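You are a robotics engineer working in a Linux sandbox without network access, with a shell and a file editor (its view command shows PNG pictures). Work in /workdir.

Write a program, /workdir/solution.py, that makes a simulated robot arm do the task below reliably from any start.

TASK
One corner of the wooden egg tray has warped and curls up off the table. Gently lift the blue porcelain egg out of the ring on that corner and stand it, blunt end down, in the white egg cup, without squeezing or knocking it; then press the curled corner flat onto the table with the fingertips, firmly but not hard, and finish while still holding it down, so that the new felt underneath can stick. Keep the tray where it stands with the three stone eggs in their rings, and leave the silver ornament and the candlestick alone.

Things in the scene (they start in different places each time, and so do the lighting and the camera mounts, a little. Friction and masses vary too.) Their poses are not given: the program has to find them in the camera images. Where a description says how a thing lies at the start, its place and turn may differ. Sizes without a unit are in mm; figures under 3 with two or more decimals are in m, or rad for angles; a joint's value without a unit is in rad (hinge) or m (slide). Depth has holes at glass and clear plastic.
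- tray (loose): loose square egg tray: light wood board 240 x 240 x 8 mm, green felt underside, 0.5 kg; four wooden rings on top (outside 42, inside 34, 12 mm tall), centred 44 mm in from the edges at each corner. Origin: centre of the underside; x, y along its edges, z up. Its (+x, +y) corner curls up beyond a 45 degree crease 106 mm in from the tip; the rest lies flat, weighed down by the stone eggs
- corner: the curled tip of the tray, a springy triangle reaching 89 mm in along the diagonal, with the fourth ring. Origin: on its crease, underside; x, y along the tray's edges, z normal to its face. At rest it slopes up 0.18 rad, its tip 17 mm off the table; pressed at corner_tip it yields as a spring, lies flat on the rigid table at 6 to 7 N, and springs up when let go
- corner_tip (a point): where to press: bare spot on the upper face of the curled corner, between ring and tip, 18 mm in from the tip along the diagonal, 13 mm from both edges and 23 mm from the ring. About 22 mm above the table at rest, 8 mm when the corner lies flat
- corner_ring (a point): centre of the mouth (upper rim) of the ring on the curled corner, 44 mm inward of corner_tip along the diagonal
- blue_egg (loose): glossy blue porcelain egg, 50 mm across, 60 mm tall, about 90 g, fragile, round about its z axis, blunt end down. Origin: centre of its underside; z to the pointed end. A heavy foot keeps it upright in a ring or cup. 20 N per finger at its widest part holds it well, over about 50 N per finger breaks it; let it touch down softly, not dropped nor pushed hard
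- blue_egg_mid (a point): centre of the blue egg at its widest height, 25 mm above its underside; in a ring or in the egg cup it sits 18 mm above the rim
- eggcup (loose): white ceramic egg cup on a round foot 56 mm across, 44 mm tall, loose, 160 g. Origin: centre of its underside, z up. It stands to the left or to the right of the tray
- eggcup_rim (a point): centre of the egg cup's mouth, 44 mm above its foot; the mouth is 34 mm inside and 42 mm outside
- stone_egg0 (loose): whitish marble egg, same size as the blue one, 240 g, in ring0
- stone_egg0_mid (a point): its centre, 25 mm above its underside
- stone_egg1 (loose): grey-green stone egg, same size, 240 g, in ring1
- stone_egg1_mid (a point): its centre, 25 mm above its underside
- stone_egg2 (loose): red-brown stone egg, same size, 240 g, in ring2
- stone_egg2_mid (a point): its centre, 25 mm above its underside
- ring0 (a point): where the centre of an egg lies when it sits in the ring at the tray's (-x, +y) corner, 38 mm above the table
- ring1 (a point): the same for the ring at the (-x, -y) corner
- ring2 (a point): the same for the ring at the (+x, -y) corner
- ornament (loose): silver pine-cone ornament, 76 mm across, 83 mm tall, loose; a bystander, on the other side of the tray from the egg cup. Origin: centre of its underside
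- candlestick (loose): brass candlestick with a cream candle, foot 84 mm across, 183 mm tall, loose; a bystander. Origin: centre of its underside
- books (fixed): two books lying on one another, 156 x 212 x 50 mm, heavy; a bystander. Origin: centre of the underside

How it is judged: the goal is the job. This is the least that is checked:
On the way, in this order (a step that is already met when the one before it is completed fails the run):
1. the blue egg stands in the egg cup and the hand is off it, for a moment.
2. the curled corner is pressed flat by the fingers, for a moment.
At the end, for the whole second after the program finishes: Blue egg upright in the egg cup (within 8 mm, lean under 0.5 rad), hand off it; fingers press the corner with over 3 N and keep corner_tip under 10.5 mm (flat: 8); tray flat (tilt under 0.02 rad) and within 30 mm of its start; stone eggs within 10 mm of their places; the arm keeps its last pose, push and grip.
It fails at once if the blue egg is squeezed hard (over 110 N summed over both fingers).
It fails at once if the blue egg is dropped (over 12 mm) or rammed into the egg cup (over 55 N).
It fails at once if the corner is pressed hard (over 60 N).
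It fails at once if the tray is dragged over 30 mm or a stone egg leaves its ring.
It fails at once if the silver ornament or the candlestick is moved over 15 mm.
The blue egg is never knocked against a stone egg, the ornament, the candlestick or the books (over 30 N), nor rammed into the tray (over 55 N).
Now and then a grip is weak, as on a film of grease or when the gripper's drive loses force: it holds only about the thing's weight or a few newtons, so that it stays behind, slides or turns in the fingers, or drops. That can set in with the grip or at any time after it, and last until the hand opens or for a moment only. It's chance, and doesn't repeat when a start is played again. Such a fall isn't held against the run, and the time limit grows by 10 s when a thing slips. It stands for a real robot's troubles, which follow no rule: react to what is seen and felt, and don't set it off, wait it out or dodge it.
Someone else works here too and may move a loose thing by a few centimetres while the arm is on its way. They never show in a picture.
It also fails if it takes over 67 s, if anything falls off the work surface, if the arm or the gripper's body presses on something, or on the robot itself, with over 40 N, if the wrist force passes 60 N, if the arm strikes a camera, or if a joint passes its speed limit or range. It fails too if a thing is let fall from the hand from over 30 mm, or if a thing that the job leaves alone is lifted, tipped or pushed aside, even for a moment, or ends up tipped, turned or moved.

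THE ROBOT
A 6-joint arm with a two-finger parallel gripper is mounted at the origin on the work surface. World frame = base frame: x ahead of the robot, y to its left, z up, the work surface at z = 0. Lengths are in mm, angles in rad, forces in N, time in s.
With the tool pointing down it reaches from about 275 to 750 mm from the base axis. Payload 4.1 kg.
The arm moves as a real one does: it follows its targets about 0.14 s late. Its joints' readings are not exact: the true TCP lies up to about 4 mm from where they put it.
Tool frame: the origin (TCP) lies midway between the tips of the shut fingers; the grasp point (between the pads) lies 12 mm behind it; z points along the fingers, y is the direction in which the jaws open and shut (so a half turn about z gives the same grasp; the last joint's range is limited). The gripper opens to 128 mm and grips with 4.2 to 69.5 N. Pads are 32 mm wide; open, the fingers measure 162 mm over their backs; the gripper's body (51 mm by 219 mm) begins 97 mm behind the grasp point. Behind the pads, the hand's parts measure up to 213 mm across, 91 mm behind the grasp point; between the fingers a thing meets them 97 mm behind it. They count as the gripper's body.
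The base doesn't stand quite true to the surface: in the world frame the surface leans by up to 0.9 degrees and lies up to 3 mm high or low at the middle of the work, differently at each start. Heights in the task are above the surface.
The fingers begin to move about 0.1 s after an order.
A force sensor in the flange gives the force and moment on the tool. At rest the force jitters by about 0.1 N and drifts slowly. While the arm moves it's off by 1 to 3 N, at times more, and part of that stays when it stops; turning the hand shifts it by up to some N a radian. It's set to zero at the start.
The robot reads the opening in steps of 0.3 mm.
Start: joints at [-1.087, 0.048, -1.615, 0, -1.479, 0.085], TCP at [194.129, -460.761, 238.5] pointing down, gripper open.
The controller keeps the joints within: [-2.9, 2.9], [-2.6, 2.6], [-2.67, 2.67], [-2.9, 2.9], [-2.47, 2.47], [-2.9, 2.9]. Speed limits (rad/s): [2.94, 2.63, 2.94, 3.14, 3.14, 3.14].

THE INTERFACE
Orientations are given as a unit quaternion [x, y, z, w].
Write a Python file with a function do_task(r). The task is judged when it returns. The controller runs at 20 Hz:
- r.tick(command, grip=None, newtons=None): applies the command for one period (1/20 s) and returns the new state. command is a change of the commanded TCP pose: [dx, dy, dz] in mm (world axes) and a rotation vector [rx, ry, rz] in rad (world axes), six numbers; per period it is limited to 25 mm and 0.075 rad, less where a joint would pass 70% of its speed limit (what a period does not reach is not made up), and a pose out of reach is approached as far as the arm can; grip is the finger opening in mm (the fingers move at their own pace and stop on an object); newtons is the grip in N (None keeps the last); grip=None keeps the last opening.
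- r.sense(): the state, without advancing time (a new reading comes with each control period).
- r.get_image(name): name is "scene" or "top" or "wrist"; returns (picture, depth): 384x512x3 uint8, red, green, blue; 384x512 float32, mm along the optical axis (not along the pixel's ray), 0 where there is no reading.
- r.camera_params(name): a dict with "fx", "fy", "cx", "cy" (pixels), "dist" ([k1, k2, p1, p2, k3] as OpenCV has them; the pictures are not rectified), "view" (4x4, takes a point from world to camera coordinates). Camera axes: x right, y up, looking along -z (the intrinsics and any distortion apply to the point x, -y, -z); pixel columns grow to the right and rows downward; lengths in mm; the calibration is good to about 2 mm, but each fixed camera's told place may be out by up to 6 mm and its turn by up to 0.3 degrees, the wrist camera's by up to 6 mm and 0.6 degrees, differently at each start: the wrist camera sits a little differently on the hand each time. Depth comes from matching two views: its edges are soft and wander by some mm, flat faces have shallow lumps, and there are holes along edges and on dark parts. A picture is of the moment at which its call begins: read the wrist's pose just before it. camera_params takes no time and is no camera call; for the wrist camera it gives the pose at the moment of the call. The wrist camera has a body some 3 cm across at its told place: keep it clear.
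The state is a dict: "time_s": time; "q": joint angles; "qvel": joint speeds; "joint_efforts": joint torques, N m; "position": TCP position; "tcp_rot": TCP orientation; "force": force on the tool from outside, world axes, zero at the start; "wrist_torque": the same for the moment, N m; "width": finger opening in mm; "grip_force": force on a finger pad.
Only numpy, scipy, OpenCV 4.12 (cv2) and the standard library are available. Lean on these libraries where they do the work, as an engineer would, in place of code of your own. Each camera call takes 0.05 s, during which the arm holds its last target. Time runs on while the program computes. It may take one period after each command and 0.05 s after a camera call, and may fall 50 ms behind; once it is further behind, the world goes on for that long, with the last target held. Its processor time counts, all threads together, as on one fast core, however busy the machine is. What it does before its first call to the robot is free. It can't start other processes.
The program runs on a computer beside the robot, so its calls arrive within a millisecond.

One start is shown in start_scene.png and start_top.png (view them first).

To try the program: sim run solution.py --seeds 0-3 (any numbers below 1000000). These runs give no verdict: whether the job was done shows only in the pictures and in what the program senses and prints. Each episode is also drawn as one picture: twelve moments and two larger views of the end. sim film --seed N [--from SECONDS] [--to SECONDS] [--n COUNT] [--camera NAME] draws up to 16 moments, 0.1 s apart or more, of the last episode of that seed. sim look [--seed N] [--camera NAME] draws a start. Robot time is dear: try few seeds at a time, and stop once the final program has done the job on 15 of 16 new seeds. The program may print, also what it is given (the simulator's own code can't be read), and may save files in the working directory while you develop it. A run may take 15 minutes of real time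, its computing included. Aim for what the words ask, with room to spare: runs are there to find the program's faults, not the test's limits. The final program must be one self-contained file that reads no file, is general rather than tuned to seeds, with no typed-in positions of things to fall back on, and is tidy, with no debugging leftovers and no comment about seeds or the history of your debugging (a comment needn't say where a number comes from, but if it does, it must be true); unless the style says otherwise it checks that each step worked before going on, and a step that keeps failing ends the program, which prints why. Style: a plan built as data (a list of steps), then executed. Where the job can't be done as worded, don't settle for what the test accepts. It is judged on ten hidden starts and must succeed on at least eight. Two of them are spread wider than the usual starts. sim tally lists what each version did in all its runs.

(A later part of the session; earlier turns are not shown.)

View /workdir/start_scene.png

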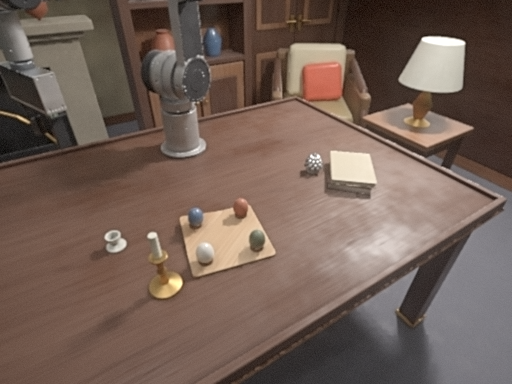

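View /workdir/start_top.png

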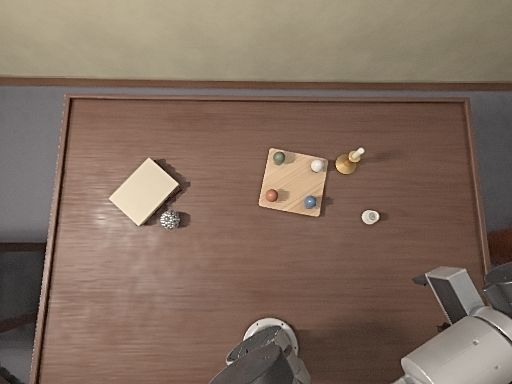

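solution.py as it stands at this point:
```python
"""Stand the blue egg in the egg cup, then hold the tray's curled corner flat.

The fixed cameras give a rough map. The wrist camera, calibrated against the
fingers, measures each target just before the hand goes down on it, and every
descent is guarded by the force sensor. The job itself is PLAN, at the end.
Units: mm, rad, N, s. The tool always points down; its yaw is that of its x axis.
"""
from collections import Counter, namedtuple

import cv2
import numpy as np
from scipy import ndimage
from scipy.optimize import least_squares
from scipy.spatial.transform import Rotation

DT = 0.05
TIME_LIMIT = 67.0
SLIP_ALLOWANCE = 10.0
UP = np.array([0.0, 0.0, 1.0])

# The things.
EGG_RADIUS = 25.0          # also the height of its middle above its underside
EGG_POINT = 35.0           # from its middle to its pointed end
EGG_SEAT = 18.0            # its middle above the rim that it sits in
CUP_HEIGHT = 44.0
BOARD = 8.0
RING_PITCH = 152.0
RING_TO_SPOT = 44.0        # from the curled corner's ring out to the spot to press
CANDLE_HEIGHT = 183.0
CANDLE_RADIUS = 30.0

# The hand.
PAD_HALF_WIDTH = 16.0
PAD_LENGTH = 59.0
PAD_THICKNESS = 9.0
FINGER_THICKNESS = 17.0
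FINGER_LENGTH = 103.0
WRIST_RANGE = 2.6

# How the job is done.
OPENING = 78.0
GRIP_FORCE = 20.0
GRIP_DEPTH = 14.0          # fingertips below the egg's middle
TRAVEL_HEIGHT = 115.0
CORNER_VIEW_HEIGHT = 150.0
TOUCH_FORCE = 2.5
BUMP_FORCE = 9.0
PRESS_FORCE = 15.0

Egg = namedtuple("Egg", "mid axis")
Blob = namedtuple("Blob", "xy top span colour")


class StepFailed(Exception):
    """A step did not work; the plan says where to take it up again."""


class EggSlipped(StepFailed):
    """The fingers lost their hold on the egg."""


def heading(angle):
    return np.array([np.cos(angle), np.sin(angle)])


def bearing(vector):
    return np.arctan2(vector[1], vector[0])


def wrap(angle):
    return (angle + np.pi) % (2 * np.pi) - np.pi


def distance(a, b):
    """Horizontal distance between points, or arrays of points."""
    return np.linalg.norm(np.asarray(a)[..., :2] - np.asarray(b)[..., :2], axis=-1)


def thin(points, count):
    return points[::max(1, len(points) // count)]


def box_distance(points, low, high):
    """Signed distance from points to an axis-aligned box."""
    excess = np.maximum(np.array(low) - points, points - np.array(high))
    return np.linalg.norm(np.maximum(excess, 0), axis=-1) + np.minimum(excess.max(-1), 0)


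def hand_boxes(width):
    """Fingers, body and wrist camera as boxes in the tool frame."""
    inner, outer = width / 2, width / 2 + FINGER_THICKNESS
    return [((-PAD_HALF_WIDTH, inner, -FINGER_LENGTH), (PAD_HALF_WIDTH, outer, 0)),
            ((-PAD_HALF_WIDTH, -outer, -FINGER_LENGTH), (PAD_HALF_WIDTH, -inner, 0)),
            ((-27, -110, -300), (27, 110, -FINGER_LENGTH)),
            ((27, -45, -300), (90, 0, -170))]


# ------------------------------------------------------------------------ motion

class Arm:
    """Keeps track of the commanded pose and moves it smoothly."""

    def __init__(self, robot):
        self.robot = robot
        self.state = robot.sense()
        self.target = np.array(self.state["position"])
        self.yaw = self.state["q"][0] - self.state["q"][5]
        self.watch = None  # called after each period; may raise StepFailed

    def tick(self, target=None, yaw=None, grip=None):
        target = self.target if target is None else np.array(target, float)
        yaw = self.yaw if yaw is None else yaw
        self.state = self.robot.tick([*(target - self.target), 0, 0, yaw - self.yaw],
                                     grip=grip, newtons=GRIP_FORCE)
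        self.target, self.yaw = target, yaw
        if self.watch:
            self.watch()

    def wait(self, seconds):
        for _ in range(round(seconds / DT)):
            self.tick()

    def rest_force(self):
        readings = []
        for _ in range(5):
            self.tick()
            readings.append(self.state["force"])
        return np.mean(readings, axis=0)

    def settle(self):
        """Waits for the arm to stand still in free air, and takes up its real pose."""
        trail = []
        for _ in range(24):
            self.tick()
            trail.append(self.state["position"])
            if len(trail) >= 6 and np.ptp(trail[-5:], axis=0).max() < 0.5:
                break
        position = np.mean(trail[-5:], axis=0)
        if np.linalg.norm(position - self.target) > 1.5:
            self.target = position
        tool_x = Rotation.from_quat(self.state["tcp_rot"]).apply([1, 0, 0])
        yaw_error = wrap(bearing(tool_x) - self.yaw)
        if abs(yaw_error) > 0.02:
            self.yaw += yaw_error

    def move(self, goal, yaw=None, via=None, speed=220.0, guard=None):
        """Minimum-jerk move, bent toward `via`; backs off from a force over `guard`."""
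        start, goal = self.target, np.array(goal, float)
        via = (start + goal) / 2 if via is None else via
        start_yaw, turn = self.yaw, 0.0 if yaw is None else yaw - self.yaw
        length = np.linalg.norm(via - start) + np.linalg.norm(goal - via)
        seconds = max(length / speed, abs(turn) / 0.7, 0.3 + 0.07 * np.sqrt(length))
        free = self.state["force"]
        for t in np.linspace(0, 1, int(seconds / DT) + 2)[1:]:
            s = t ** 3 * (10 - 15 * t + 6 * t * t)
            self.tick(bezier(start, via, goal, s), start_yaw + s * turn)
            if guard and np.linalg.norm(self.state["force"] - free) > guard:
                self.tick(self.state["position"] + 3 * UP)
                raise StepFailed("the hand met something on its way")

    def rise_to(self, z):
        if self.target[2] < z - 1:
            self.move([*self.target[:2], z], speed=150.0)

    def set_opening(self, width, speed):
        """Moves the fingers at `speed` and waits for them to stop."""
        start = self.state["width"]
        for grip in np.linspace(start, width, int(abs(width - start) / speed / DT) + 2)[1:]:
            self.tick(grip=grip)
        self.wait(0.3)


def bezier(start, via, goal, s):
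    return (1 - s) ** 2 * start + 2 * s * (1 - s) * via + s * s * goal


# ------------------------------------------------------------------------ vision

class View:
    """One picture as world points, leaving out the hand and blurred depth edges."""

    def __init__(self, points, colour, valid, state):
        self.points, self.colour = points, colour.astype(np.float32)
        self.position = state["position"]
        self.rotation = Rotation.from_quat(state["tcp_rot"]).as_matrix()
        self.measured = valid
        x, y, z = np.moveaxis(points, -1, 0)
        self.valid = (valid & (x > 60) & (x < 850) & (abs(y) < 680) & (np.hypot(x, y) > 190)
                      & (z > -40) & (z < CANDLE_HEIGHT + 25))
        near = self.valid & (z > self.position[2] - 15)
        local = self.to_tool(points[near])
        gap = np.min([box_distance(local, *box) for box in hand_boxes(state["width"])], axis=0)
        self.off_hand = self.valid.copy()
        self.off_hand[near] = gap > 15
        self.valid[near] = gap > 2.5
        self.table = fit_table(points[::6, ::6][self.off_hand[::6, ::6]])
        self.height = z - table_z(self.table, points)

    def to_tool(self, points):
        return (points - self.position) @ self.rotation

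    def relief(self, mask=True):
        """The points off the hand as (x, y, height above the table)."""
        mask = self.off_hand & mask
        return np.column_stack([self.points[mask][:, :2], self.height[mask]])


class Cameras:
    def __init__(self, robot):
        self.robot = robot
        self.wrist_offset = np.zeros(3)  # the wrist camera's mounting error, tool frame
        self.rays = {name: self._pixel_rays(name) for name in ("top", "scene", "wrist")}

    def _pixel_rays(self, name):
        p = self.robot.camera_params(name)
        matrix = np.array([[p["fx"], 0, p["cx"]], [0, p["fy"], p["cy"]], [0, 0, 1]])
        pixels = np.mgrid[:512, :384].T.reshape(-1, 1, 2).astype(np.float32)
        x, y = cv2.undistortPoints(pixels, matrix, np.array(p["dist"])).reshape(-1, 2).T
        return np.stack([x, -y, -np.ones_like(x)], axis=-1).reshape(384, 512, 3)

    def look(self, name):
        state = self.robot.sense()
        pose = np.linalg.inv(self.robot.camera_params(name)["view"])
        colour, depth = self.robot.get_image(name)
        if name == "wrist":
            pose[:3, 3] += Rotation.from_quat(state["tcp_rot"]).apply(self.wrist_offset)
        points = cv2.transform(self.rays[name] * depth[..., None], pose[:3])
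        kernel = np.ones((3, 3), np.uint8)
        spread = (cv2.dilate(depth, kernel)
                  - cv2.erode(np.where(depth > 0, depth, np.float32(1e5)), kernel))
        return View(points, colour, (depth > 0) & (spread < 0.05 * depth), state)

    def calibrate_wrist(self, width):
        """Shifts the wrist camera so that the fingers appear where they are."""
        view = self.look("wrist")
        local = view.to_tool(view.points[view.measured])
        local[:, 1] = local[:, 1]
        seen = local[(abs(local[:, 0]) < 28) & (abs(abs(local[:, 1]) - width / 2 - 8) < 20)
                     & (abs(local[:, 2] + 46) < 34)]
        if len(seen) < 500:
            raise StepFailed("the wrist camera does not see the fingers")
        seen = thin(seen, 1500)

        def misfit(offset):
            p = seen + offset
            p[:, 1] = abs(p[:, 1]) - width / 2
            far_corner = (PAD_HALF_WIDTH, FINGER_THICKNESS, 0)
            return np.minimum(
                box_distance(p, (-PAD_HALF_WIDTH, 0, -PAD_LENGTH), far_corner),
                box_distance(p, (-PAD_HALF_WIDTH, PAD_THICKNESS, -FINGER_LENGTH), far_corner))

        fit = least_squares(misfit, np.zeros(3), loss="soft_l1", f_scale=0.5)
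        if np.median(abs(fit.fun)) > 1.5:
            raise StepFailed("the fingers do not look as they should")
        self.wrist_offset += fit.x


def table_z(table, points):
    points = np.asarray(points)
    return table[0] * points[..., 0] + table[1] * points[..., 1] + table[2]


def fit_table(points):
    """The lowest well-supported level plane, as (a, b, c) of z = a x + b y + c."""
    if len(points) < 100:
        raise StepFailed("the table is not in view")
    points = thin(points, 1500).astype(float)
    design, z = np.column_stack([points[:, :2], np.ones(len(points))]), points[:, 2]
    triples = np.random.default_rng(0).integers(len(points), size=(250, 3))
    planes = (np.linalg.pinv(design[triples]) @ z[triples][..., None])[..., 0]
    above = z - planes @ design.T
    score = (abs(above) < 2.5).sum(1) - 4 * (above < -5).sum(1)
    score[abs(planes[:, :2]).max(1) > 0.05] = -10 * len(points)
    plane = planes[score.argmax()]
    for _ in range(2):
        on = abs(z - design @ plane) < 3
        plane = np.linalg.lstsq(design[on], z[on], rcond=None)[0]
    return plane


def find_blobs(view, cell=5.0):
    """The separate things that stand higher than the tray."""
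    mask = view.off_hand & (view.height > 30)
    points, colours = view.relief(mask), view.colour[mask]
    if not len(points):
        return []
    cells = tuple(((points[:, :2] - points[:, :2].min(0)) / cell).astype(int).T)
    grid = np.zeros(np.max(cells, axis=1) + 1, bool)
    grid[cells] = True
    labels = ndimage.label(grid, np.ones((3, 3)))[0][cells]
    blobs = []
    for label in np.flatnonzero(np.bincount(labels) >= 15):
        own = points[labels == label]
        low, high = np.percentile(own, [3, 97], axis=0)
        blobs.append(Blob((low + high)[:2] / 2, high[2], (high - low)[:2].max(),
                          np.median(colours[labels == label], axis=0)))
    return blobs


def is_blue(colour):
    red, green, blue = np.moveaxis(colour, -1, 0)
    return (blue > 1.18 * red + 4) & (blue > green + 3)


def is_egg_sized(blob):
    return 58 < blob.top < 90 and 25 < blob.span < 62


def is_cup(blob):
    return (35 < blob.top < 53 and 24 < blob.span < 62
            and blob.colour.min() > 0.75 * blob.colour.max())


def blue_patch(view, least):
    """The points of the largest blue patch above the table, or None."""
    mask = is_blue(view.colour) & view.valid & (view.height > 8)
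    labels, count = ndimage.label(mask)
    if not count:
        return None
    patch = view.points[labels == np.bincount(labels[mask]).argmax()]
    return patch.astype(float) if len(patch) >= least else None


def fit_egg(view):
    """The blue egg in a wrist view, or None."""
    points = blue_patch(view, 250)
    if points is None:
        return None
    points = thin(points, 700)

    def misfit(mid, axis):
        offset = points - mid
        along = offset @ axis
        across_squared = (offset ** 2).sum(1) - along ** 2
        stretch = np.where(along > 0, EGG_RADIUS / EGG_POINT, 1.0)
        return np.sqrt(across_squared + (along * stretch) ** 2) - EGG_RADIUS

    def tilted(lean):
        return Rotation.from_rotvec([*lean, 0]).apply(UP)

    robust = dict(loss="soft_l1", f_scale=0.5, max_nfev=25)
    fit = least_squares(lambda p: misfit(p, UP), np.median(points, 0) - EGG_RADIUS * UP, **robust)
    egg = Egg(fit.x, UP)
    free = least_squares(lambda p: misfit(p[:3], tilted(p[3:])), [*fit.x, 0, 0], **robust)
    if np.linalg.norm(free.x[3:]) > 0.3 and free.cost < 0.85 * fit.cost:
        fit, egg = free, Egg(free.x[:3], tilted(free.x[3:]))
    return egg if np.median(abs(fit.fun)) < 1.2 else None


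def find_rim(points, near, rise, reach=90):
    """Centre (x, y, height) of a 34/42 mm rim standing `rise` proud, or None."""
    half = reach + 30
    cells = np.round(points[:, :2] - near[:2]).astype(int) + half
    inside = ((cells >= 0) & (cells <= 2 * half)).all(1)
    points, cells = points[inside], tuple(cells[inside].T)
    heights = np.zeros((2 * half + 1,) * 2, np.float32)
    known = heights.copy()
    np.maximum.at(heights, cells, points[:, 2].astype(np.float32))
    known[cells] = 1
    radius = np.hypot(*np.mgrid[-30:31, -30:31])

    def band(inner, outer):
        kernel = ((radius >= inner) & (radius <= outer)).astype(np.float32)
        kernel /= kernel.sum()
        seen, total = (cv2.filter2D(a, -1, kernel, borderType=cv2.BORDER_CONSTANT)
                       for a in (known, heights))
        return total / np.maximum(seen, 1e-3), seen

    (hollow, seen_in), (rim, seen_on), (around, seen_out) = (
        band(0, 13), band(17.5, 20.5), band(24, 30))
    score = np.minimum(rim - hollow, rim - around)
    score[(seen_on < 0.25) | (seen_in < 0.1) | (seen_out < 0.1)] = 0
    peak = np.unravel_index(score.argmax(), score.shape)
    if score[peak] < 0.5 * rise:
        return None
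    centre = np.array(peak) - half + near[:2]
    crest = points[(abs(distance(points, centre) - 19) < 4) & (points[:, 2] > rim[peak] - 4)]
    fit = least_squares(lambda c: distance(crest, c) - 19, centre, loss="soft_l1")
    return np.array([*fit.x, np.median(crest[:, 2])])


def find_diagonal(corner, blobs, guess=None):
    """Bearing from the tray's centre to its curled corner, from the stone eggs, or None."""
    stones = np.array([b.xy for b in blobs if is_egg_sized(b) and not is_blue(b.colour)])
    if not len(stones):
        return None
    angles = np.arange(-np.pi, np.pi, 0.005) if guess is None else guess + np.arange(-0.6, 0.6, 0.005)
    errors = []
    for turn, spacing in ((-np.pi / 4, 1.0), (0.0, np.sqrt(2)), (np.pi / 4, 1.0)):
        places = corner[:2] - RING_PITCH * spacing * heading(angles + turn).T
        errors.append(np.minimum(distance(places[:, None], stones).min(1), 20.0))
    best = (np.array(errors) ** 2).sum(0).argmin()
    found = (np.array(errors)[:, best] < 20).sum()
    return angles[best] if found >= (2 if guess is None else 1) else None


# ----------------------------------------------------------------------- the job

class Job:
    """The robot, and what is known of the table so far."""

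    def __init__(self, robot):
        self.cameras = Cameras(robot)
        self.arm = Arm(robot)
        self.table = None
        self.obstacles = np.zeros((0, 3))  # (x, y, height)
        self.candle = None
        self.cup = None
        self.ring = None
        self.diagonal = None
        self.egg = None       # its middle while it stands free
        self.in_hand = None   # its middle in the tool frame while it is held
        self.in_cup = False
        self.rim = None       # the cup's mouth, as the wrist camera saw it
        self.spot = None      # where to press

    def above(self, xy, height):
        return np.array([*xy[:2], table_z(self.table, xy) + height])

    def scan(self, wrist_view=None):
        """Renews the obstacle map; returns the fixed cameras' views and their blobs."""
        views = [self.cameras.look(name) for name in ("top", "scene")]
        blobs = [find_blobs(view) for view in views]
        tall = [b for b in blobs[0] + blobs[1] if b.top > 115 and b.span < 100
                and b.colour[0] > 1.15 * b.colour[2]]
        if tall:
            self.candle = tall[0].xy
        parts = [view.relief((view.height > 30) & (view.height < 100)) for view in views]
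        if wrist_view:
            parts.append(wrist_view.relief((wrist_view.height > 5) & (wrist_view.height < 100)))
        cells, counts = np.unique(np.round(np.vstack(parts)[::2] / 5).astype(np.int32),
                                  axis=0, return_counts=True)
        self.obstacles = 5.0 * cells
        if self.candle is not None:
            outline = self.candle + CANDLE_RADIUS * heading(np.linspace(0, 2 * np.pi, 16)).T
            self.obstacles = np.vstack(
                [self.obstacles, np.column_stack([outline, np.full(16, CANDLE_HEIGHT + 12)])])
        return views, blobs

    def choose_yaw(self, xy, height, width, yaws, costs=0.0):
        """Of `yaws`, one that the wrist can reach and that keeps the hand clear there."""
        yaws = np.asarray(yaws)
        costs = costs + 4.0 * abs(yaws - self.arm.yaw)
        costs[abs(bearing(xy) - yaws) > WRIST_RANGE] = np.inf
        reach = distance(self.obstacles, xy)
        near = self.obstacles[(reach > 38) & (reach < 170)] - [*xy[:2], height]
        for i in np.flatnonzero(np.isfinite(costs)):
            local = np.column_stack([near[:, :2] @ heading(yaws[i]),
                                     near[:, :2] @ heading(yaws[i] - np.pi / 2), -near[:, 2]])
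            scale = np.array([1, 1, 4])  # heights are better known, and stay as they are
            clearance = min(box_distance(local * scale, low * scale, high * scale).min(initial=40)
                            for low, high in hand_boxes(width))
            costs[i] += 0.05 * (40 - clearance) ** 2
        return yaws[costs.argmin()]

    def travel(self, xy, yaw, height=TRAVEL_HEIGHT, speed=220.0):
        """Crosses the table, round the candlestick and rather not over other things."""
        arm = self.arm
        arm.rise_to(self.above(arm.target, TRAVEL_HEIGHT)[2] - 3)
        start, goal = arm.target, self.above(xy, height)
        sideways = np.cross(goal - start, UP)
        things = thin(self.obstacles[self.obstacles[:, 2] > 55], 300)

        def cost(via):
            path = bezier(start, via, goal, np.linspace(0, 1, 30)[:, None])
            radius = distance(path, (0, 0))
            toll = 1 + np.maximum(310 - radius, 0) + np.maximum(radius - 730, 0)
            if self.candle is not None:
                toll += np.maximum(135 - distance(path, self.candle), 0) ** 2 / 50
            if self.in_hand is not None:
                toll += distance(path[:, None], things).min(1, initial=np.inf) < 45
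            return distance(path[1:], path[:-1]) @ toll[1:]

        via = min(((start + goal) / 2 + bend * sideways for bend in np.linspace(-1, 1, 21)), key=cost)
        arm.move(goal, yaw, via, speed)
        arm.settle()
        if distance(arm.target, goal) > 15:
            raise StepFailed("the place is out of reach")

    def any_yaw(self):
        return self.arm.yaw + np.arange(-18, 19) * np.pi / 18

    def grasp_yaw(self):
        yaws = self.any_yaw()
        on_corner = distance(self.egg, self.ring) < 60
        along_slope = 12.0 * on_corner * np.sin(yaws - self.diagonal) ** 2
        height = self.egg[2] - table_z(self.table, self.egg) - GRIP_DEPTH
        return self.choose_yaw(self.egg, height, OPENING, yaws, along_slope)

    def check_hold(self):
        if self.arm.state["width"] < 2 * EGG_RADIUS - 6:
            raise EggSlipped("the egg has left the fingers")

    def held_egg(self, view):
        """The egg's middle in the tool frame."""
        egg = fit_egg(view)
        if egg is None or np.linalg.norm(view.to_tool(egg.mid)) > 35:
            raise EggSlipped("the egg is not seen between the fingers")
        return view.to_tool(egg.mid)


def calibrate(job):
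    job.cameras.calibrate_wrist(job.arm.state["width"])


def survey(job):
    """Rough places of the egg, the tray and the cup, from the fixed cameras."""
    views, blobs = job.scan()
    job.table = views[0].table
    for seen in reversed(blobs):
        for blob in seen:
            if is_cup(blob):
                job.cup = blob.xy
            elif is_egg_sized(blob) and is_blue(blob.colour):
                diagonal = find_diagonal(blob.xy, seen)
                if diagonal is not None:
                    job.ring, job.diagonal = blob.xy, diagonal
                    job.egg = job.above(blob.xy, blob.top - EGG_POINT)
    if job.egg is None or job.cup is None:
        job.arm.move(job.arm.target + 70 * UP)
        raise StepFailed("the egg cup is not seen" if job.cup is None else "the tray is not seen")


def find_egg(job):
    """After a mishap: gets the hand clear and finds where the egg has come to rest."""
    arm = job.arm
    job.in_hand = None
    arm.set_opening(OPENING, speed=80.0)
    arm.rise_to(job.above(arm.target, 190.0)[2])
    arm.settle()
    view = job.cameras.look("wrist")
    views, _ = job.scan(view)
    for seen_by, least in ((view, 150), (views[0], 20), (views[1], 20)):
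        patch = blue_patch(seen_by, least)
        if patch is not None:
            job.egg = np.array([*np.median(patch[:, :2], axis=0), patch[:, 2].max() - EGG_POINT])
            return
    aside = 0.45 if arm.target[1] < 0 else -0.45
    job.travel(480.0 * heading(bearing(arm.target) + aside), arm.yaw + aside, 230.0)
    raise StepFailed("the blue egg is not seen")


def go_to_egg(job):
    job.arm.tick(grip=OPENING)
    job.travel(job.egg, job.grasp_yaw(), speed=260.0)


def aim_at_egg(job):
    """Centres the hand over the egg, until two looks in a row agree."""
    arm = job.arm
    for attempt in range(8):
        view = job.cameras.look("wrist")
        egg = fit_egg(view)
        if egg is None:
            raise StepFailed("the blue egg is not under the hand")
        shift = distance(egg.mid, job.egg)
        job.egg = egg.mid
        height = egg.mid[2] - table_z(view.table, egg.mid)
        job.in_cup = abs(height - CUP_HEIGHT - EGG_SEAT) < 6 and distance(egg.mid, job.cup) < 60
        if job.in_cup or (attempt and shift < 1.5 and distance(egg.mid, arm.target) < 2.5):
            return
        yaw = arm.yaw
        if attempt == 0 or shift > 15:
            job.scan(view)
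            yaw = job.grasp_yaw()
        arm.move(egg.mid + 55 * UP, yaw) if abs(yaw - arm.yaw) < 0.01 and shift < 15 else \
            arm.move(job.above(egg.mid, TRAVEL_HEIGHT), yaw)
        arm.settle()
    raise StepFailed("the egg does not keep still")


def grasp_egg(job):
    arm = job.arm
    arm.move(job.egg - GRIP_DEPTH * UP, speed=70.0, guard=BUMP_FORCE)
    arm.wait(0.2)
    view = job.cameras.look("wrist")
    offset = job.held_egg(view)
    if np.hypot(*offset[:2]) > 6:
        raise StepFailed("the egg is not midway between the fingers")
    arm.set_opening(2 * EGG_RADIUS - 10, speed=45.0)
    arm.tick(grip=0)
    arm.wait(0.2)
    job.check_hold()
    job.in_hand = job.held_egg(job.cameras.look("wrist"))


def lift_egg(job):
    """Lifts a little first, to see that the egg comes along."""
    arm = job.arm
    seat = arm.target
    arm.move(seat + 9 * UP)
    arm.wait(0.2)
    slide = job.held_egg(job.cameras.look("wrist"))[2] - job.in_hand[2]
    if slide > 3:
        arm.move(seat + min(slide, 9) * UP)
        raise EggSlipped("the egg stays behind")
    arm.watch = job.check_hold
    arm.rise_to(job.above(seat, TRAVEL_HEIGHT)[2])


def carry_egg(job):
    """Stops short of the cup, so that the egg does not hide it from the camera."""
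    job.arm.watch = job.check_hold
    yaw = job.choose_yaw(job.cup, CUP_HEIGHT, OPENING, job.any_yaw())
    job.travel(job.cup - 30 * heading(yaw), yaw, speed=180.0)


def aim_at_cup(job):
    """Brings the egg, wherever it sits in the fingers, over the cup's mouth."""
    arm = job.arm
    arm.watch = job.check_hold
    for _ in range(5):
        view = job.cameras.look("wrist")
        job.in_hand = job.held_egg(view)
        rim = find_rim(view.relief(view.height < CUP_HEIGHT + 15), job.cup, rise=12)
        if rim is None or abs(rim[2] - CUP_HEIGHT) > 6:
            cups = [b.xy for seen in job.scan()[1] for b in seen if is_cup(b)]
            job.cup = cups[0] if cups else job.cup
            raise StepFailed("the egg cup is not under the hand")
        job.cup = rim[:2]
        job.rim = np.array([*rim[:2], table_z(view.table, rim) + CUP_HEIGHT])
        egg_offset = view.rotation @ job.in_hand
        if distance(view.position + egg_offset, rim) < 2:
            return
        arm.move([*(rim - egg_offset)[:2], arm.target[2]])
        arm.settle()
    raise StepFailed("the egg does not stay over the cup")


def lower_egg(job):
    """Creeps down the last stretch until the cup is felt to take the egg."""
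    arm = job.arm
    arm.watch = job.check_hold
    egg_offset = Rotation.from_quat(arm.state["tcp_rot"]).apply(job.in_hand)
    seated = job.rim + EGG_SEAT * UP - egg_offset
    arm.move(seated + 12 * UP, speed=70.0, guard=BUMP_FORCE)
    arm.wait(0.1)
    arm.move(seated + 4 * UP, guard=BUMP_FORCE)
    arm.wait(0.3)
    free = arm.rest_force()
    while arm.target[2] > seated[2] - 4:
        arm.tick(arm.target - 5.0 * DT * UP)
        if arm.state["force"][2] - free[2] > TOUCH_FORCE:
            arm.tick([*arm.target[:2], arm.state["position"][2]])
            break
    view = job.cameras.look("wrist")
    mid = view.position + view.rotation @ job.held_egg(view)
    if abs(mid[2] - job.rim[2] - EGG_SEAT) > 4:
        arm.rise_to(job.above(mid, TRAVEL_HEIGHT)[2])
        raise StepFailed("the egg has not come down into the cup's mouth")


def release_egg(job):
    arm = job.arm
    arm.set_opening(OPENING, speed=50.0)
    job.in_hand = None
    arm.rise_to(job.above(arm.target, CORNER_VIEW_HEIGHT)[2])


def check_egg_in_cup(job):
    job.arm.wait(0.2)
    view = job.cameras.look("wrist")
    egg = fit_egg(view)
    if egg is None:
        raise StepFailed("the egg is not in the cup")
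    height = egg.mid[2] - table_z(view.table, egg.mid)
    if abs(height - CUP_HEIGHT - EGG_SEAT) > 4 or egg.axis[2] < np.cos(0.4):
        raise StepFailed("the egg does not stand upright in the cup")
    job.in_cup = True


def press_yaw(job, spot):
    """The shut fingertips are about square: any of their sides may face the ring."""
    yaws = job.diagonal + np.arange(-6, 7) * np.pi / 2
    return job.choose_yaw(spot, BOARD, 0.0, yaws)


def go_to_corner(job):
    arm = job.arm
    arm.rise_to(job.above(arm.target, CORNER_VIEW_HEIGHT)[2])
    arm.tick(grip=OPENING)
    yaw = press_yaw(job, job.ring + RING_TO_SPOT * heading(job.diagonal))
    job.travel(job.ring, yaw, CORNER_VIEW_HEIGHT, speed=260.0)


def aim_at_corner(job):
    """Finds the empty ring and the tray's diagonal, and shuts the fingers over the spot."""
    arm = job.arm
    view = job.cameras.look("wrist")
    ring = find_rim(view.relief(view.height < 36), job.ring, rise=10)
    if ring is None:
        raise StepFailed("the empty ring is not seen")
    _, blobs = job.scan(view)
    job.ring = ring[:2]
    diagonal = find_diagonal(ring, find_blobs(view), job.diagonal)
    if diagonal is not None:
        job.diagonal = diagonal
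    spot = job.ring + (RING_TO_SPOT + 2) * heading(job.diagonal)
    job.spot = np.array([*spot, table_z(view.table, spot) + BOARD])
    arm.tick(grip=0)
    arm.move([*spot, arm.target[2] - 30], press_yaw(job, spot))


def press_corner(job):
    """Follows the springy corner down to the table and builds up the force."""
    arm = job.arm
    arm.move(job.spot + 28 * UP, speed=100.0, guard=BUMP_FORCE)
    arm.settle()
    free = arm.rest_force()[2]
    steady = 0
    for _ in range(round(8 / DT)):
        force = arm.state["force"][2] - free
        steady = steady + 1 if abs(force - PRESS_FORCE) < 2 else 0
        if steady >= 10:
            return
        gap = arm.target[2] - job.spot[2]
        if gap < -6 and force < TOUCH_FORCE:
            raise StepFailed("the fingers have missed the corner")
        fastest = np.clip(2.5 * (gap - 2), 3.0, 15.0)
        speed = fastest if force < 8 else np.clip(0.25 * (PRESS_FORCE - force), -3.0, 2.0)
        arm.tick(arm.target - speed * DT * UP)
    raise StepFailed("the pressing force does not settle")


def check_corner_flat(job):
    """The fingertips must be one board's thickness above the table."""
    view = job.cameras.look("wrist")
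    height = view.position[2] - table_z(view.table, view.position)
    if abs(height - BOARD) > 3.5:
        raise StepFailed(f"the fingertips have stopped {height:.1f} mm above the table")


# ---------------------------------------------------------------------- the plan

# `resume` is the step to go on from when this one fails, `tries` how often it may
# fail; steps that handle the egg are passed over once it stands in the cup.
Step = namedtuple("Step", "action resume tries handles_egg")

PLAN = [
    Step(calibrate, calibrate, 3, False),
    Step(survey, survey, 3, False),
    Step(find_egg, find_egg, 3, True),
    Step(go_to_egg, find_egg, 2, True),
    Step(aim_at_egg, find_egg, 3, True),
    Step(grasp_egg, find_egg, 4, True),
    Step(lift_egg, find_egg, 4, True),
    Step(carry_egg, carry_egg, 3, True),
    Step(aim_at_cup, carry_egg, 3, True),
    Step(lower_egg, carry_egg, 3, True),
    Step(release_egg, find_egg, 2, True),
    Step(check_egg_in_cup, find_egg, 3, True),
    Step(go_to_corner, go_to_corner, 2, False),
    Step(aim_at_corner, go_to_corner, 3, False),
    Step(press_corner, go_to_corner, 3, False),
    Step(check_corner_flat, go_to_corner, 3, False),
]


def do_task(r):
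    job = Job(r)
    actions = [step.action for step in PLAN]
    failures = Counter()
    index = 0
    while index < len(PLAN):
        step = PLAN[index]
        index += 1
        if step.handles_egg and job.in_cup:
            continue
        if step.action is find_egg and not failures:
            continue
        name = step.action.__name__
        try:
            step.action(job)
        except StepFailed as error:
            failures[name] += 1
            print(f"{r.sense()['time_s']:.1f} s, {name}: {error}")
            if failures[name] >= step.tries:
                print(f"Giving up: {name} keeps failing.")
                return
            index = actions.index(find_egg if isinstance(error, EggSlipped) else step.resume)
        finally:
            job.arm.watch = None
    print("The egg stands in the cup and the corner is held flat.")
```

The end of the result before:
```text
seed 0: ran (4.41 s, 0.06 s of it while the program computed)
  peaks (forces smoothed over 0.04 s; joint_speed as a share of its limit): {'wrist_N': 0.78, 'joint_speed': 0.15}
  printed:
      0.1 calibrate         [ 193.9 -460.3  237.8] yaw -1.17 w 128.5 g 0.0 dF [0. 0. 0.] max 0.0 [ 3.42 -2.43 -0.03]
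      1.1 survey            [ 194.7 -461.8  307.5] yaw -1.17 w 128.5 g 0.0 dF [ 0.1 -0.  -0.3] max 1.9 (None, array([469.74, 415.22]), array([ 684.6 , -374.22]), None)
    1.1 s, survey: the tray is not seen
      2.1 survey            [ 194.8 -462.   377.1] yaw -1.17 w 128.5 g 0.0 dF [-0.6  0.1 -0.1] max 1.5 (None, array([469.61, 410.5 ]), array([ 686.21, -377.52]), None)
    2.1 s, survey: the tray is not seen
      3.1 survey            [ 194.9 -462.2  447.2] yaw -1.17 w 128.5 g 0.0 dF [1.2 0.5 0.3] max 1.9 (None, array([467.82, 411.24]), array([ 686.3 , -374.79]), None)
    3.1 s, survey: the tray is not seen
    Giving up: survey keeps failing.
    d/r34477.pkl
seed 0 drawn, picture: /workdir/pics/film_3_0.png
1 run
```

```bash
cd /workdir; cat > off.py <<'E'
import pickle,sys,numpy as np,cv2
import solution as S
np.set_printoptions(suppress=True,precision=2,linewidth=170)
class Fake:
    def __init__(s,ims): s.ims=ims;s.i=0
    def camera_params(s,n):
        return s.ims[s.i][3] if s.ims[s.i][1]==n else next(i[3] for i in s.ims if i[1]==n)
    def sense(s): return s.ims[s.i][2]
    def get_image(s,n): return s.ims[s.i][4:]
def load(fn):
    ims,log=pickle.load(open(fn,'rb'));f=Fake(ims);c=S.Cameras(f);c.calibrate_wrist(ims[0][2]['width'])
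    def view(i): f.i=i;return c.look(ims[i][1])
    return ims,log,view
E
python3 -c "
from off import *
ims,log,view=load('d/r34477.pkl')
for i in (1,2):
    v=view(i);print(v.table)
    for b in S.find_blobs(v):print(b)
"
```

```text
[-0.    0.01  3.96]
Blob(xy=array([473.74,  12.33]), top=np.float64(71.87621377827426), span=np.float64(42.426535034179665), colour=array([159. , 156.5, 131. ], dtype=float32))
Blob(xy=array([469.74, 415.22]), top=np.float64(38.364794939797385), span=np.float64(33.28454345703125), colour=array([198.5, 190. , 176. ], dtype=float32))
Blob(xy=array([ 478.15, -137.85]), top=np.float64(74.38097012134763), span=np.float64(42.81308441162109), colour=array([219., 155., 123.], dtype=float32))
Blob(xy=array([ 496.28, -354.35]), top=np.float64(78.0635503406339), span=np.float64(56.21598754882808), colour=array([196., 187., 178.], dtype=float32))
Blob(xy=array([603.31, 474.9 ]), top=np.float64(53.99544250257134), span=np.float64(205.95332489013674), colour=array([255., 247., 216.], dtype=float32))
Blob(xy=array([626.27,  18.51]), top=np.float64(73.21564094460443), span=np.float64(46.034418945312495), colour=array([246., 231., 207.], dtype=float32))
Blob(xy=array([ 629.73, -129.6 ]), top=np.float64(77.95920762891532), span=np.float64(47.678189697265566), colour=array([158., 172., 181.], dtype=float32))
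Blob(xy=array([ 684.6 , -374.22]), top=np.float64(181.68443801793393), span=np.float64(27.1746826171875), colour=array([230., 196., 143.], dtype=float32))
[-0.    0.01 12.36]
Blob(xy=array([459.37, 408.06]), top=np.float64(40.03001804255788), span=np.float64(38.95935424804685), colour=array([164., 157., 147.], dtype=float32))
Blob(xy=array([ 481.74, -145.31]), top=np.float64(71.3698599242018), span=np.float64(36.12303886413574), colour=array([141. ,  96.5,  77.5], dtype=float32))
Blob(xy=array([477.76,   5.61]), top=np.float64(69.91227466423305), span=np.float64(36.62515931129453), colour=array([108.5, 102. ,  84. ], dtype=float32))
Blob(xy=array([ 507.06, -360.92]), top=np.float64(76.37432395962331), span=np.float64(55.41275512695313), colour=array([168., 163., 160.], dtype=float32))
Blob(xy=array([611.47, 462.61]), top=np.float64(53.15871745070153), span=np.float64(203.43814025878913), colour=array([255., 248., 229.], dtype=float32))
Blob(xy=array([626.34,  11.79]), top=np.float64(69.49772823856073), span=np.float64(36.681883096694946), colour=array([173.5, 160. , 143. ], dtype=float32))
Blob(xy=array([ 630.94, -134.11]), top=np.float64(76.69595301550402), span=np.float64(38.58742797851562), colour=array([109., 105., 114.], dtype=float32))
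Blob(xy=array([ 686.59, -378.81]), top=np.float64(181.58353236354102), span=np.float64(25.606322937011726), colour=array([151., 130., 108.], dtype=float32))
```

```bash
cd /workdir; cat > probe.py <<'E'
import pickle
def do_task(r):
    ims=[]
    for n in ('wrist','top','scene'):
        s=r.sense();p=r.camera_params(n); ims.append(('',n,s,p)+tuple(r.get_image(n)))
    pickle.dump((ims,[]),open('d/s%d.pkl'%(abs(ims[1][3]['view'][0][3])*1000),'wb'))
E
sim run probe.py --seeds 1-14 | tail -1
cat > b.py <<'E'
from off import *
import glob
for fn in sorted(glob.glob('d/s*.pkl')):
  ims,log,view=load(fn);print(fn)
  for i in (1,2):
    v=view(i);o=[]
    for b in S.find_blobs(v):
        m=v.off_hand&(v.height>30)&(S.distance(v.points,b.xy)<30);c=v.colour[m]
        if len(c)==0: continue
        bl=np.percentile((c[:,2]+1)/(c[:,0]+1),75)
        o.append((b.top,'%s%d/%d b%.2f w%.2f n%d'%('C' if S.is_cup(b) else 'E' if S.is_egg_sized(b) else '',b.top,b.span,bl,b.colour.min()/b.colour.max(),m.sum())))
    print('  ',' | '.join(x[1] for x in sorted(o)))
E
python3 b.py
```

```text
14 run
d/s10008.pkl
   C40/35 b1.00 w0.92 n51 | 54/201 b0.81 w0.81 n190 | E70/43 b0.84 w0.79 n134 | E70/45 b0.57 w0.54 n132 | E73/42 b0.89 w0.83 n136 | E76/58 b0.95 w0.92 n193 | E78/47 b1.23 w0.91 n139 | 181/24 b0.83 w0.62 n121
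   C41/35 b0.90 w0.86 n47 | 53/200 b0.86 w0.86 n152 | E71/33 b0.83 w0.75 n125 | E71/34 b0.56 w0.52 n160 | E72/32 b0.88 w0.80 n158 | E75/33 b1.10 w0.88 n213 | E76/57 b0.98 w0.94 n322 | 180/26 b0.80 w0.71 n295
d/s14021.pkl
   C41/37 b0.94 w0.91 n51 | 54/199 b0.81 w0.81 n182 | E72/42 b0.90 w0.86 n129 | E73/43 b0.82 w0.76 n119 | E75/43 b0.56 w0.53 n123 | E78/59 b0.95 w0.92 n203 | E78/46 b1.11 w0.96 n144 | 183/29 b0.80 w0.57 n131
   C40/34 b0.92 w0.91 n50 | 53/201 b0.85 w0.85 n154 | E70/40 b0.91 w0.84 n155 | E70/33 b0.57 w0.51 n176 | E72/33 b0.79 w0.74 n189 | E75/34 b1.08 w0.91 n150 | E76/56 b0.98 w0.97 n370 | 182/31 b0.82 w0.63 n413
d/s21779.pkl
   C37/35 b0.91 w0.88 n48 | 55/201 b0.80 w0.80 n188 | E71/42 b0.90 w0.88 n121 | E72/44 b0.57 w0.54 n142 | E75/42 b0.81 w0.74 n129 | E77/49 b1.16 w0.97 n142 | E78/56 b0.93 w0.91 n210 | 180/29 b0.83 w0.61 n122
   C40/38 b0.88 w0.85 n45 | 54/198 b0.86 w0.85 n117 | E68/38 b0.81 w0.77 n148 | E70/33 b0.53 w0.50 n137 | E71/31 b0.88 w0.83 n177 | E74/52 b0.94 w0.93 n319 | E75/34 b1.11 w0.97 n191 | 183/30 b0.75 w0.67 n349
d/s23055.pkl
   C38/36 b0.93 w0.92 n50 | 55/205 b0.83 w0.83 n199 | E73/44 b0.56 w0.52 n140 | E74/50 b0.83 w0.76 n136 | E74/45 b0.91 w0.86 n145 | E78/47 b1.25 w0.91 n149 | E79/56 b0.96 w0.92 n213 | 183/27 b0.81 w0.62 n149
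   C41/36 b0.93 w0.91 n85 | 53/206 b0.82 w0.82 n105 | E70/33 b0.82 w0.77 n201 | E71/37 b0.92 w0.90 n195 | E71/33 b0.57 w0.53 n155 | E73/46 b0.97 w0.91 n179 | E74/38 b1.16 w0.92 n169 | 182/29 b0.84 w0.63 n440
d/s23332.pkl
   C37/35 b0.93 w0.93 n44 | 54/201 b0.81 w0.81 n185 | E71/44 b0.86 w0.81 n147 | E71/42 b0.84 w0.78 n131 | E72/41 b0.55 w0.52 n110 | E78/56 b0.94 w0.92 n217 | E78/46 b1.21 w0.95 n142 | 182/27 b0.80 w0.61 n125
   C40/40 b0.93 w0.92 n87 | 53/197 b0.83 w0.83 n129 | E69/36 b0.86 w0.81 n168 | E70/34 b0.52 w0.46 n190 | E71/31 b0.87 w0.82 n127 | E74/47 b0.97 w0.94 n189 | E75/32 b1.27 w0.99 n162 | 181/30 b0.80 w0.67 n353
d/s31527.pkl
   C38/33 b0.95 w0.93 n47 | 55/200 b0.82 w0.83 n191 | E72/46 b0.92 w0.88 n131 | E73/44 b0.83 w0.75 n138 | E74/43 b0.59 w0.55 n141 | E78/59 b0.94 w0.91 n210 | E78/47 b1.24 w0.92 n138 | 185/32 b0.80 w0.58 n131
   C41/36 b0.95 w0.94 n57 | 52/201 b0.83 w0.83 n125 | E69/35 b0.61 w0.56 n145 | E70/35 b0.95 w0.92 n147 | E70/32 b0.85 w0.81 n128 | E74/55 b0.97 w0.96 n306 | E75/35 b1.35 w0.77 n187 | 181/30 b0.84 w0.69 n376
d/s39365.pkl
   C38/34 b0.93 w0.87 n50 | 54/198 b0.83 w0.82 n189 | E72/43 b0.58 w0.52 n122 | E72/43 b0.94 w0.87 n123 | E73/41 b0.85 w0.80 n133 | E79/50 b1.24 w0.93 n157 | E79/57 b0.95 w0.90 n218 | 182/32 b0.85 w0.62 n125
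   C39/34 b0.86 w0.86 n47 | 41/19 b0.86 w0.83 n44 | 51/195 b0.84 w0.84 n121 | E69/32 b0.89 w0.84 n139 | E71/31 b0.54 w0.49 n177 | E71/35 b0.81 w0.72 n183 | E74/49 b0.96 w0.93 n363 | E76/33 b1.13 w0.94 n160 | 181/26 b0.77 w0.67 n375
d/s42090.pkl
   C41/35 b0.95 w0.92 n56 | 54/203 b0.84 w0.84 n200 | E70/47 b0.89 w0.85 n128 | E73/44 b0.57 w0.53 n145 | E74/48 b0.84 w0.79 n130 | E75/44 b1.29 w0.84 n136 | E78/57 b0.97 w0.94 n218 | 179/27 b0.77 w0.61 n123
   C41/40 b0.93 w0.92 n65 | 53/197 b0.83 w0.83 n101 | E69/33 b0.93 w0.90 n201 | E70/35 b0.58 w0.53 n162 | E70/37 b0.89 w0.83 n171 | E76/54 b0.99 w0.97 n303 | E76/35 b1.37 w0.79 n192 | 181/27 b0.84 w0.67 n417
d/s43977.pkl
   C38/37 b0.93 w0.88 n49 | 55/201 b0.80 w0.81 n169 | E71/42 b0.89 w0.85 n111 | E73/46 b0.81 w0.77 n135 | E74/41 b0.56 w0.53 n134 | E78/44 b1.24 w0.90 n141 | E80/56 b0.92 w0.88 n206 | 181/28 b0.80 w0.63 n116
   C41/39 b0.88 w0.84 n63 | 53/198 b0.84 w0.84 n171 | E67/39 b0.58 w0.52 n153 | E70/36 b0.87 w0.82 n198 | E70/36 b0.82 w0.72 n165 | E75/55 b0.94 w0.91 n309 | E75/34 b1.19 w0.97 n196 | 182/26 b0.81 w0.63 n409
d/s44680.pkl
   C38/36 b0.90 w0.90 n49 | 55/200 b0.82 w0.82 n181 | E71/45 b0.92 w0.81 n146 | E72/42 b0.84 w0.80 n134 | E72/42 b0.57 w0.53 n129 | E78/46 b1.21 w0.94 n132 | E79/57 b0.93 w0.88 n209 | 179/28 b0.81 w0.61 n135
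   C42/37 b0.88 w0.87 n93 | 53/194 b0.83 w0.83 n110 | E68/36 b0.54 w0.46 n163 | E70/33 b0.91 w0.83 n122 | E72/34 b0.84 w0.71 n129 | E74/34 b1.23 w0.98 n158 | E75/47 b0.94 w0.91 n170 | 183/30 b0.79 w0.67 n435
d/s49732.pkl
   C41/36 b0.93 w0.93 n65 | 54/200 b0.84 w0.84 n183 | E73/42 b0.89 w0.85 n123 | E74/39 b0.82 w0.78 n116 | E74/45 b0.57 w0.54 n138 | E77/56 b0.94 w0.91 n213 | E77/44 b1.22 w0.93 n146 | 180/28 b0.75 w0.62 n121
   C42/37 b0.95 w0.94 n75 | 53/206 b0.85 w0.85 n135 | E68/34 b0.58 w0.52 n144 | E70/31 b0.89 w0.80 n166 | E72/40 b0.93 w0.91 n204 | E75/38 b1.37 w0.82 n172 | E77/44 b0.99 w0.96 n175 | 182/28 b0.83 w0.67 n361
d/s52857.pkl
   C39/33 b0.97 w0.90 n41 | 54/201 b0.87 w0.87 n183 | E71/43 b0.87 w0.83 n130 | E72/41 b0.81 w0.76 n123 | E74/42 b0.56 w0.53 n123 | E76/51 b1.22 w0.91 n157 | E77/57 b0.90 w0.88 n218 | 181/28 b0.74 w0.61 n128
   C38/39 b0.93 w0.91 n55 | 53/202 b0.84 w0.84 n106 | E70/41 b0.91 w0.89 n231 | E70/40 b0.87 w0.79 n224 | E72/35 b0.59 w0.53 n157 | E74/55 b0.95 w0.94 n367 | E74/36 b1.35 w0.80 n172 | 182/33 b0.82 w0.64 n415
d/s56390.pkl
   C40/34 b0.93 w0.90 n54 | 55/202 b0.81 w0.81 n180 | E73/43 b0.81 w0.76 n128 | E73/43 b0.89 w0.82 n115 | E73/41 b0.55 w0.51 n123 | E79/57 b0.91 w0.88 n219 | E79/46 b1.22 w0.91 n142 | 180/24 b0.81 w0.60 n108
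   C40/37 b0.92 w0.91 n48 | 52/200 b0.82 w0.82 n148 | E68/34 b0.54 w0.47 n135 | E68/34 b0.89 w0.83 n174 | E70/34 b0.86 w0.71 n143 | E77/33 b1.33 w0.91 n217 | E77/52 b0.95 w0.93 n301 | 182/26 b0.83 w0.66 n344
d/s56521.pkl
   C41/33 b0.94 w0.90 n46 | 54/199 b0.81 w0.81 n186 | E72/42 b0.56 w0.49 n113 | E72/45 b0.93 w0.82 n140 | E72/42 b0.82 w0.79 n123 | E77/54 b0.93 w0.90 n205 | E77/44 b1.22 w0.94 n150 | 182/26 b0.72 w0.61 n107
   C43/38 b0.93 w0.93 n44 | 52/195 b0.83 w0.83 n107 | E67/34 b0.58 w0.53 n159 | E68/38 b0.98 w0.93 n133 | E68/34 b0.89 w0.85 n157 | E73/32 b1.30 w0.83 n135 | E77/54 b0.98 w0.96 n346 | 182/29 b0.90 w0.69 n373
```

```bash
cd /workdir; python3 - <<'E'
s=open('solution.py').read()
def rep(a,b):
    global s
    assert s.count(a)==1,a
    s=s.replace(a,b)
rep('"xy top span colour"','"xy top span blueness whiteness"')
rep('''        own = points[labels == label]
        low, high = np.percentile(own, [3, 97], axis=0)
        blobs.append(Blob((low + high)[:2] / 2, high[2], (high - low)[:2].max(),
                          np.median(colours[labels == label], axis=0)))
''','''        low, high = np.percentile(points[labels == label], [3, 97], axis=0)
        rgb = colours[labels == label] + 1
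        blobs.append(Blob(xy=(low + high)[:2] / 2, top=high[2], span=(high - low)[:2].max(),
                          blueness=np.percentile(rgb[:, 2] / rgb[:, 0], 75),
                          whiteness=np.median(rgb.min(1) / rgb.max(1))))
''')
a=s.index('def is_blue');b=s.index('def blue_patch')
s=s[:a]+'''def pick_cup(blobs):
    cups = [b for b in blobs if 32 < b.top < 50 and 24 < b.span < 55 and b.whiteness > 0.75]
    return min(cups, key=lambda b: abs(b.span - 37) + abs(b.top - 41), default=None)


def pick_blue_egg(blobs):
    eggs = [b for b in blobs if 42 < b.top < 105 and b.blueness > 1.04]
    return max(eggs, key=lambda b: b.blueness, default=None)


'''+s[b:]
rep('''def blue_patch(view, least):''','''def blue_patch(view):''')
rep('''    mask = is_blue(view.colour) & view.valid & (view.height > 8)
''','''    red, green, blue = np.moveaxis(view.colour, -1, 0)
    mask = (blue > 1.15 * red + 3) & (blue > green) & view.valid & (view.height > 8)
''')
rep('len(patch) >= least','len(patch) >= 200')
rep('blue_patch(view, 250)','blue_patch(view)')
rep('''    stones = np.array([b.xy for b in blobs if is_egg_sized(b) and not is_blue(b.colour)])''','''    stones = np.array([b.xy for b in blobs if 60 < b.top < 85 and 25 < b.span < 62])''')
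rep('''if b.top > 115 and b.span < 100
                and b.colour[0] > 1.15 * b.colour[2]]''','''if b.top > 115 and b.span < 100
                and b.whiteness < 0.8]''')
rep('''        for blob in seen:
            if is_cup(blob):
                job.cup = blob.xy
            elif is_egg_sized(blob) and is_blue(blob.colour):
                diagonal = find_diagonal(blob.xy, seen)
                if diagonal is not None:
                    job.ring, job.diagonal = blob.xy, diagonal
                    job.egg = job.above(blob.xy, blob.top - EGG_POINT)
''','''        cup, egg = pick_cup(seen), pick_blue_egg(seen)
        diagonal = find_diagonal(egg.xy, seen) if egg else None
        if cup:
            job.cup = cup.xy
        if diagonal is not None:
            job.ring, job.diagonal = egg.xy, diagonal
            job.egg = job.above(egg.xy, egg.top - EGG_POINT)
''')
rep('''    views, _ = job.scan(view)
    for seen_by, least in ((view, 150), (views[0], 20), (views[1], 20)):
        patch = blue_patch(seen_by, least)
        if patch is not None:
            job.egg = np.array([*np.median(patch[:, :2], axis=0), patch[:, 2].max() - EGG_POINT])
            return
''','''    _, blobs = job.scan(view)
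    for seen in (find_blobs(view), *blobs):
        egg = pick_blue_egg(seen)
        if egg:
            job.egg = job.above(egg.xy, max(egg.top - EGG_POINT, EGG_RADIUS))
            return
''')
rep('''            cups = [b.xy for seen in job.scan()[1] for b in seen if is_cup(b)]
            job.cup = cups[0] if cups else job.cup
''','''            cup = pick_cup(sum(job.scan()[1], []))
            if cup:
                job.cup = cup.xy
''')
rep('''        local[:, 1] = local[:, 1]
''','')
rep('''        arm.move(egg.mid + 55 * UP, yaw) if abs(yaw - arm.yaw) < 0.01 and shift < 15 else \\
            arm.move(job.above(egg.mid, TRAVEL_HEIGHT), yaw)
''','''        arm.move(job.above(egg.mid, TRAVEL_HEIGHT - 10), yaw)
''')
rep('''        cells, counts = np.unique(np.round(np.vstack(parts)[::2] / 5).astype(np.int32),
                                  axis=0, return_counts=True)
        self.obstacles = 5.0 * cells
''','''        self.obstacles = np.vstack([thin(part, 5000) for part in parts])
''')
rep('''TIME_LIMIT = 67.0
SLIP_ALLOWANCE = 10.0
''','')
open('solution.py','w').write(s)
E
cat solution.py hooks.py > dev.py; sim run dev.py --seeds 0
```

```text
seed 0: ran (50.63 s, 0.23 s of it while the program computed)
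  peaks (forces smoothed over 0.04 s; joint_speed as a share of its limit): {'wrist_N': 15.63, 'joint_speed': 0.39}
  printed:
      0.1 calibrate         [ 193.9 -460.3  237.8] yaw -1.17 w 128.5 g 0.0 dF [0. 0. 0.] max 0.0 [ 3.35 -2.45 -0.06]
      0.2 survey            [ 193.9 -460.3  237.8] yaw -1.17 w 128.5 g 0.0 dF [0. 0. 0.] max 0.0 (array([ 626.44, -125.91,   43.98]), array([469.65, 411.99]), array([ 685.21, -375.44]), np.float64(-0.7415926535898443))
      2.8 go_to_egg         [ 626.2 -126.8  117.6] yaw -1.00 w 78.0 g 0.0 dF [-1.7  0.5 -0.6] max 2.7 
          egg (array([ 622.93, -130.92,   42.13]), array([ 1.67,  5.01, 75.44]), array([0., 0., 1.]), np.float64(43.0))
          egg (array([ 622.94, -131.16,   42.21]), array([ 0.37,  0.7 , 62.55]), array([0., 0., 1.]), np.float64(43.1))
      3.9 aim_at_egg        [ 623.4 -130.5  104.8] yaw -1.00 w 78.0 g 0.0 dF [0.  0.4 0.2] max 1.7 
          egg (array([ 622.23, -131.84,   42.29]), array([ -0.  ,   1.97, -14.48]), array([0., 0., 1.]), np.float64(43.1))
          egg (array([ 623.8 , -130.67,   43.1 ]), array([ -0.12,  -0.36, -15.53]), array([0., 0., 1.]), np.float64(43.8))
      6.7 grasp_egg         [ 623.6 -131.    27.6] yaw -1.00 w 49.1 g 20.0 dF [-0.6 -1.   1.1] max 2.4 
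          egg (array([ 624.39, -130.69,   52.66]), array([ -0.  ,  -0.35, -15.5 ]), array([0., 0., 1.]), np.float64(53.4))
      8.4 lift_egg          [ 624.8 -131.   113.9] yaw -1.00 w 49.1 g 20.0 dF [ 0.7  1.  -0.9] max 3.6 
     11.9 carry_egg         [442.8 400.3 121.3] yaw 0.40 w 49.1 g 20.0 dF [-6.3 -6.6 -1.3] max 9.9 
          egg (array([442.48, 400.68, 136.86]), array([ -0.13,  -0.42, -15.55]), array([0., 0., 1.]), np.float64(133.0))
          rim [460.92 407.78  43.2 ]
          egg (array([461.73, 408.12, 137.19]), array([ -0.09,  -0.37, -15.58]), array([0., 0., 1.]), np.float64(133.4))
          rim [460.25 406.97  43.21]
     13.2 aim_at_cup        [462.  407.8 121.6] yaw 0.40 w 49.1 g 20.0 dF [-0.3 -0.1  0.4] max 2.2 
          egg (array([461.18, 407.52,  65.71]), array([ -0.03,  -0.3 , -15.57]), array([0., 0., 1.]), np.float64(61.9))
     16.1 lower_egg         [461.4 407.3  50. ] yaw 0.40 w 49.1 g 20.0 dF [ 1.  -0.3  5. ] max 5.1 
     18.1 release_egg       [462.2 408.1 155.1] yaw 0.40 w 78.0 g 0.0 dF [-1.5  0.6 -3.7] max 6.7 
          egg (array([460.83, 408.42,  65.59]), array([ 0.48, -1.5 , 90.01]), array([0., 0., 1.]), np.float64(61.9))
     18.4 check_egg_in_cup  [460.9 406.8 155.5] yaw 0.40 w 78.0 g 0.0 dF [ 0.7 -0.2 -0.8] max 1.5 
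     20.9 go_to_corner      [ 626.8 -124.8  150.7] yaw 0.83 w 78.0 g 0.0 dF [-0.5 -2.7  0.6] max 4.8 
          rim [ 622.59 -130.83   24.25]
     21.9 aim_at_corner     [ 654.5 -161.5  118.9] yaw 0.80 w 0.5 g 0.0 dF [-0.1 -0.1 -0.1] max 2.0 (array([ 655.57, -162.9 ,    6.17]), np.float64(-0.7715926535898437))
     28.4 press_corner      [ 657.8 -163.3    6.2] yaw 0.80 w 0.5 g 6.9 dF [ 2.2 -4.8 14.7] max 15.6 
     28.4 check_corner_flat [ 657.8 -163.3    6.2] yaw 0.80 w 0.5 g 7.0 dF [0. 0. 0.] max 0.0 ('tip h', np.float64(3.9338370341889437), np.float64(0.044321342737058345))
    28.5 s, check_corner_flat: the fingertips have stopped 4.0 mm above the table
     30.9 go_to_corner      [ 623.4 -130.4  149.3] yaw 0.80 w 78.0 g 0.0 dF [ -2.3   5.  -13.8] max 17.4 
          rim [ 620.02 -129.82   24.16]
     32.0 aim_at_corner     [ 651.  -161.2  118.9] yaw 0.79 w 0.5 g 0.0 dF [ 0.3  0.3 -1.3] max 1.7 (array([ 652.83, -162.06,    6.27]), np.float64(-0.7765926535898432))
     38.8 press_corner      [ 653.7 -162.5    6.2] yaw 0.79 w 0.5 g 6.8 dF [ 2.4 -4.9 15.2] max 16.2 
     38.9 check_corner_flat [ 653.7 -162.5    6.2] yaw 0.79 w 0.5 g 6.9 dF [0. 0. 0.] max 0.0 ('tip h', np.float64(3.8921496886712728), np.float64(-0.04798105226575622))
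    39.0 s, check_corner_flat: the fingertips have stopped 3.9 mm above the table
     41.4 go_to_corner      [ 620.  -129.8  150.8] yaw 0.79 w 78.0 g 0.0 dF [ -2.1   4.8 -14.6] max 17.3 
          rim [ 616.7  -128.39   24.2 ]
     42.5 aim_at_corner     [ 647.5 -160.   120.5] yaw 0.79 w 0.5 g 0.0 dF [-0.2 -0.6 -0.9] max 1.4 (array([ 649.35, -160.79,    6.3 ]), np.float64(-0.7815926535898426))
     49.2 press_corner      [ 650.2 -161.4    6.3] yaw 0.79 w 0.5 g 6.9 dF [ 2.  -4.6 15.3] max 16.7 
     49.2 check_corner_flat [ 650.2 -161.5    6.3] yaw 0.79 w 0.5 g 6.9 dF [0. 0. 0.] max 0.0 ('tip h', np.float64(4.026221596152915), np.float64(-0.04330626227791079))
    49.3 s, check_corner_flat: the fingertips have stopped 4.0 mm above the table
    Giving up: check_corner_flat keeps failing.
    d/r34477.pkl
seed 0 drawn, picture: /workdir/pics/film_18_0.png
1 run
```

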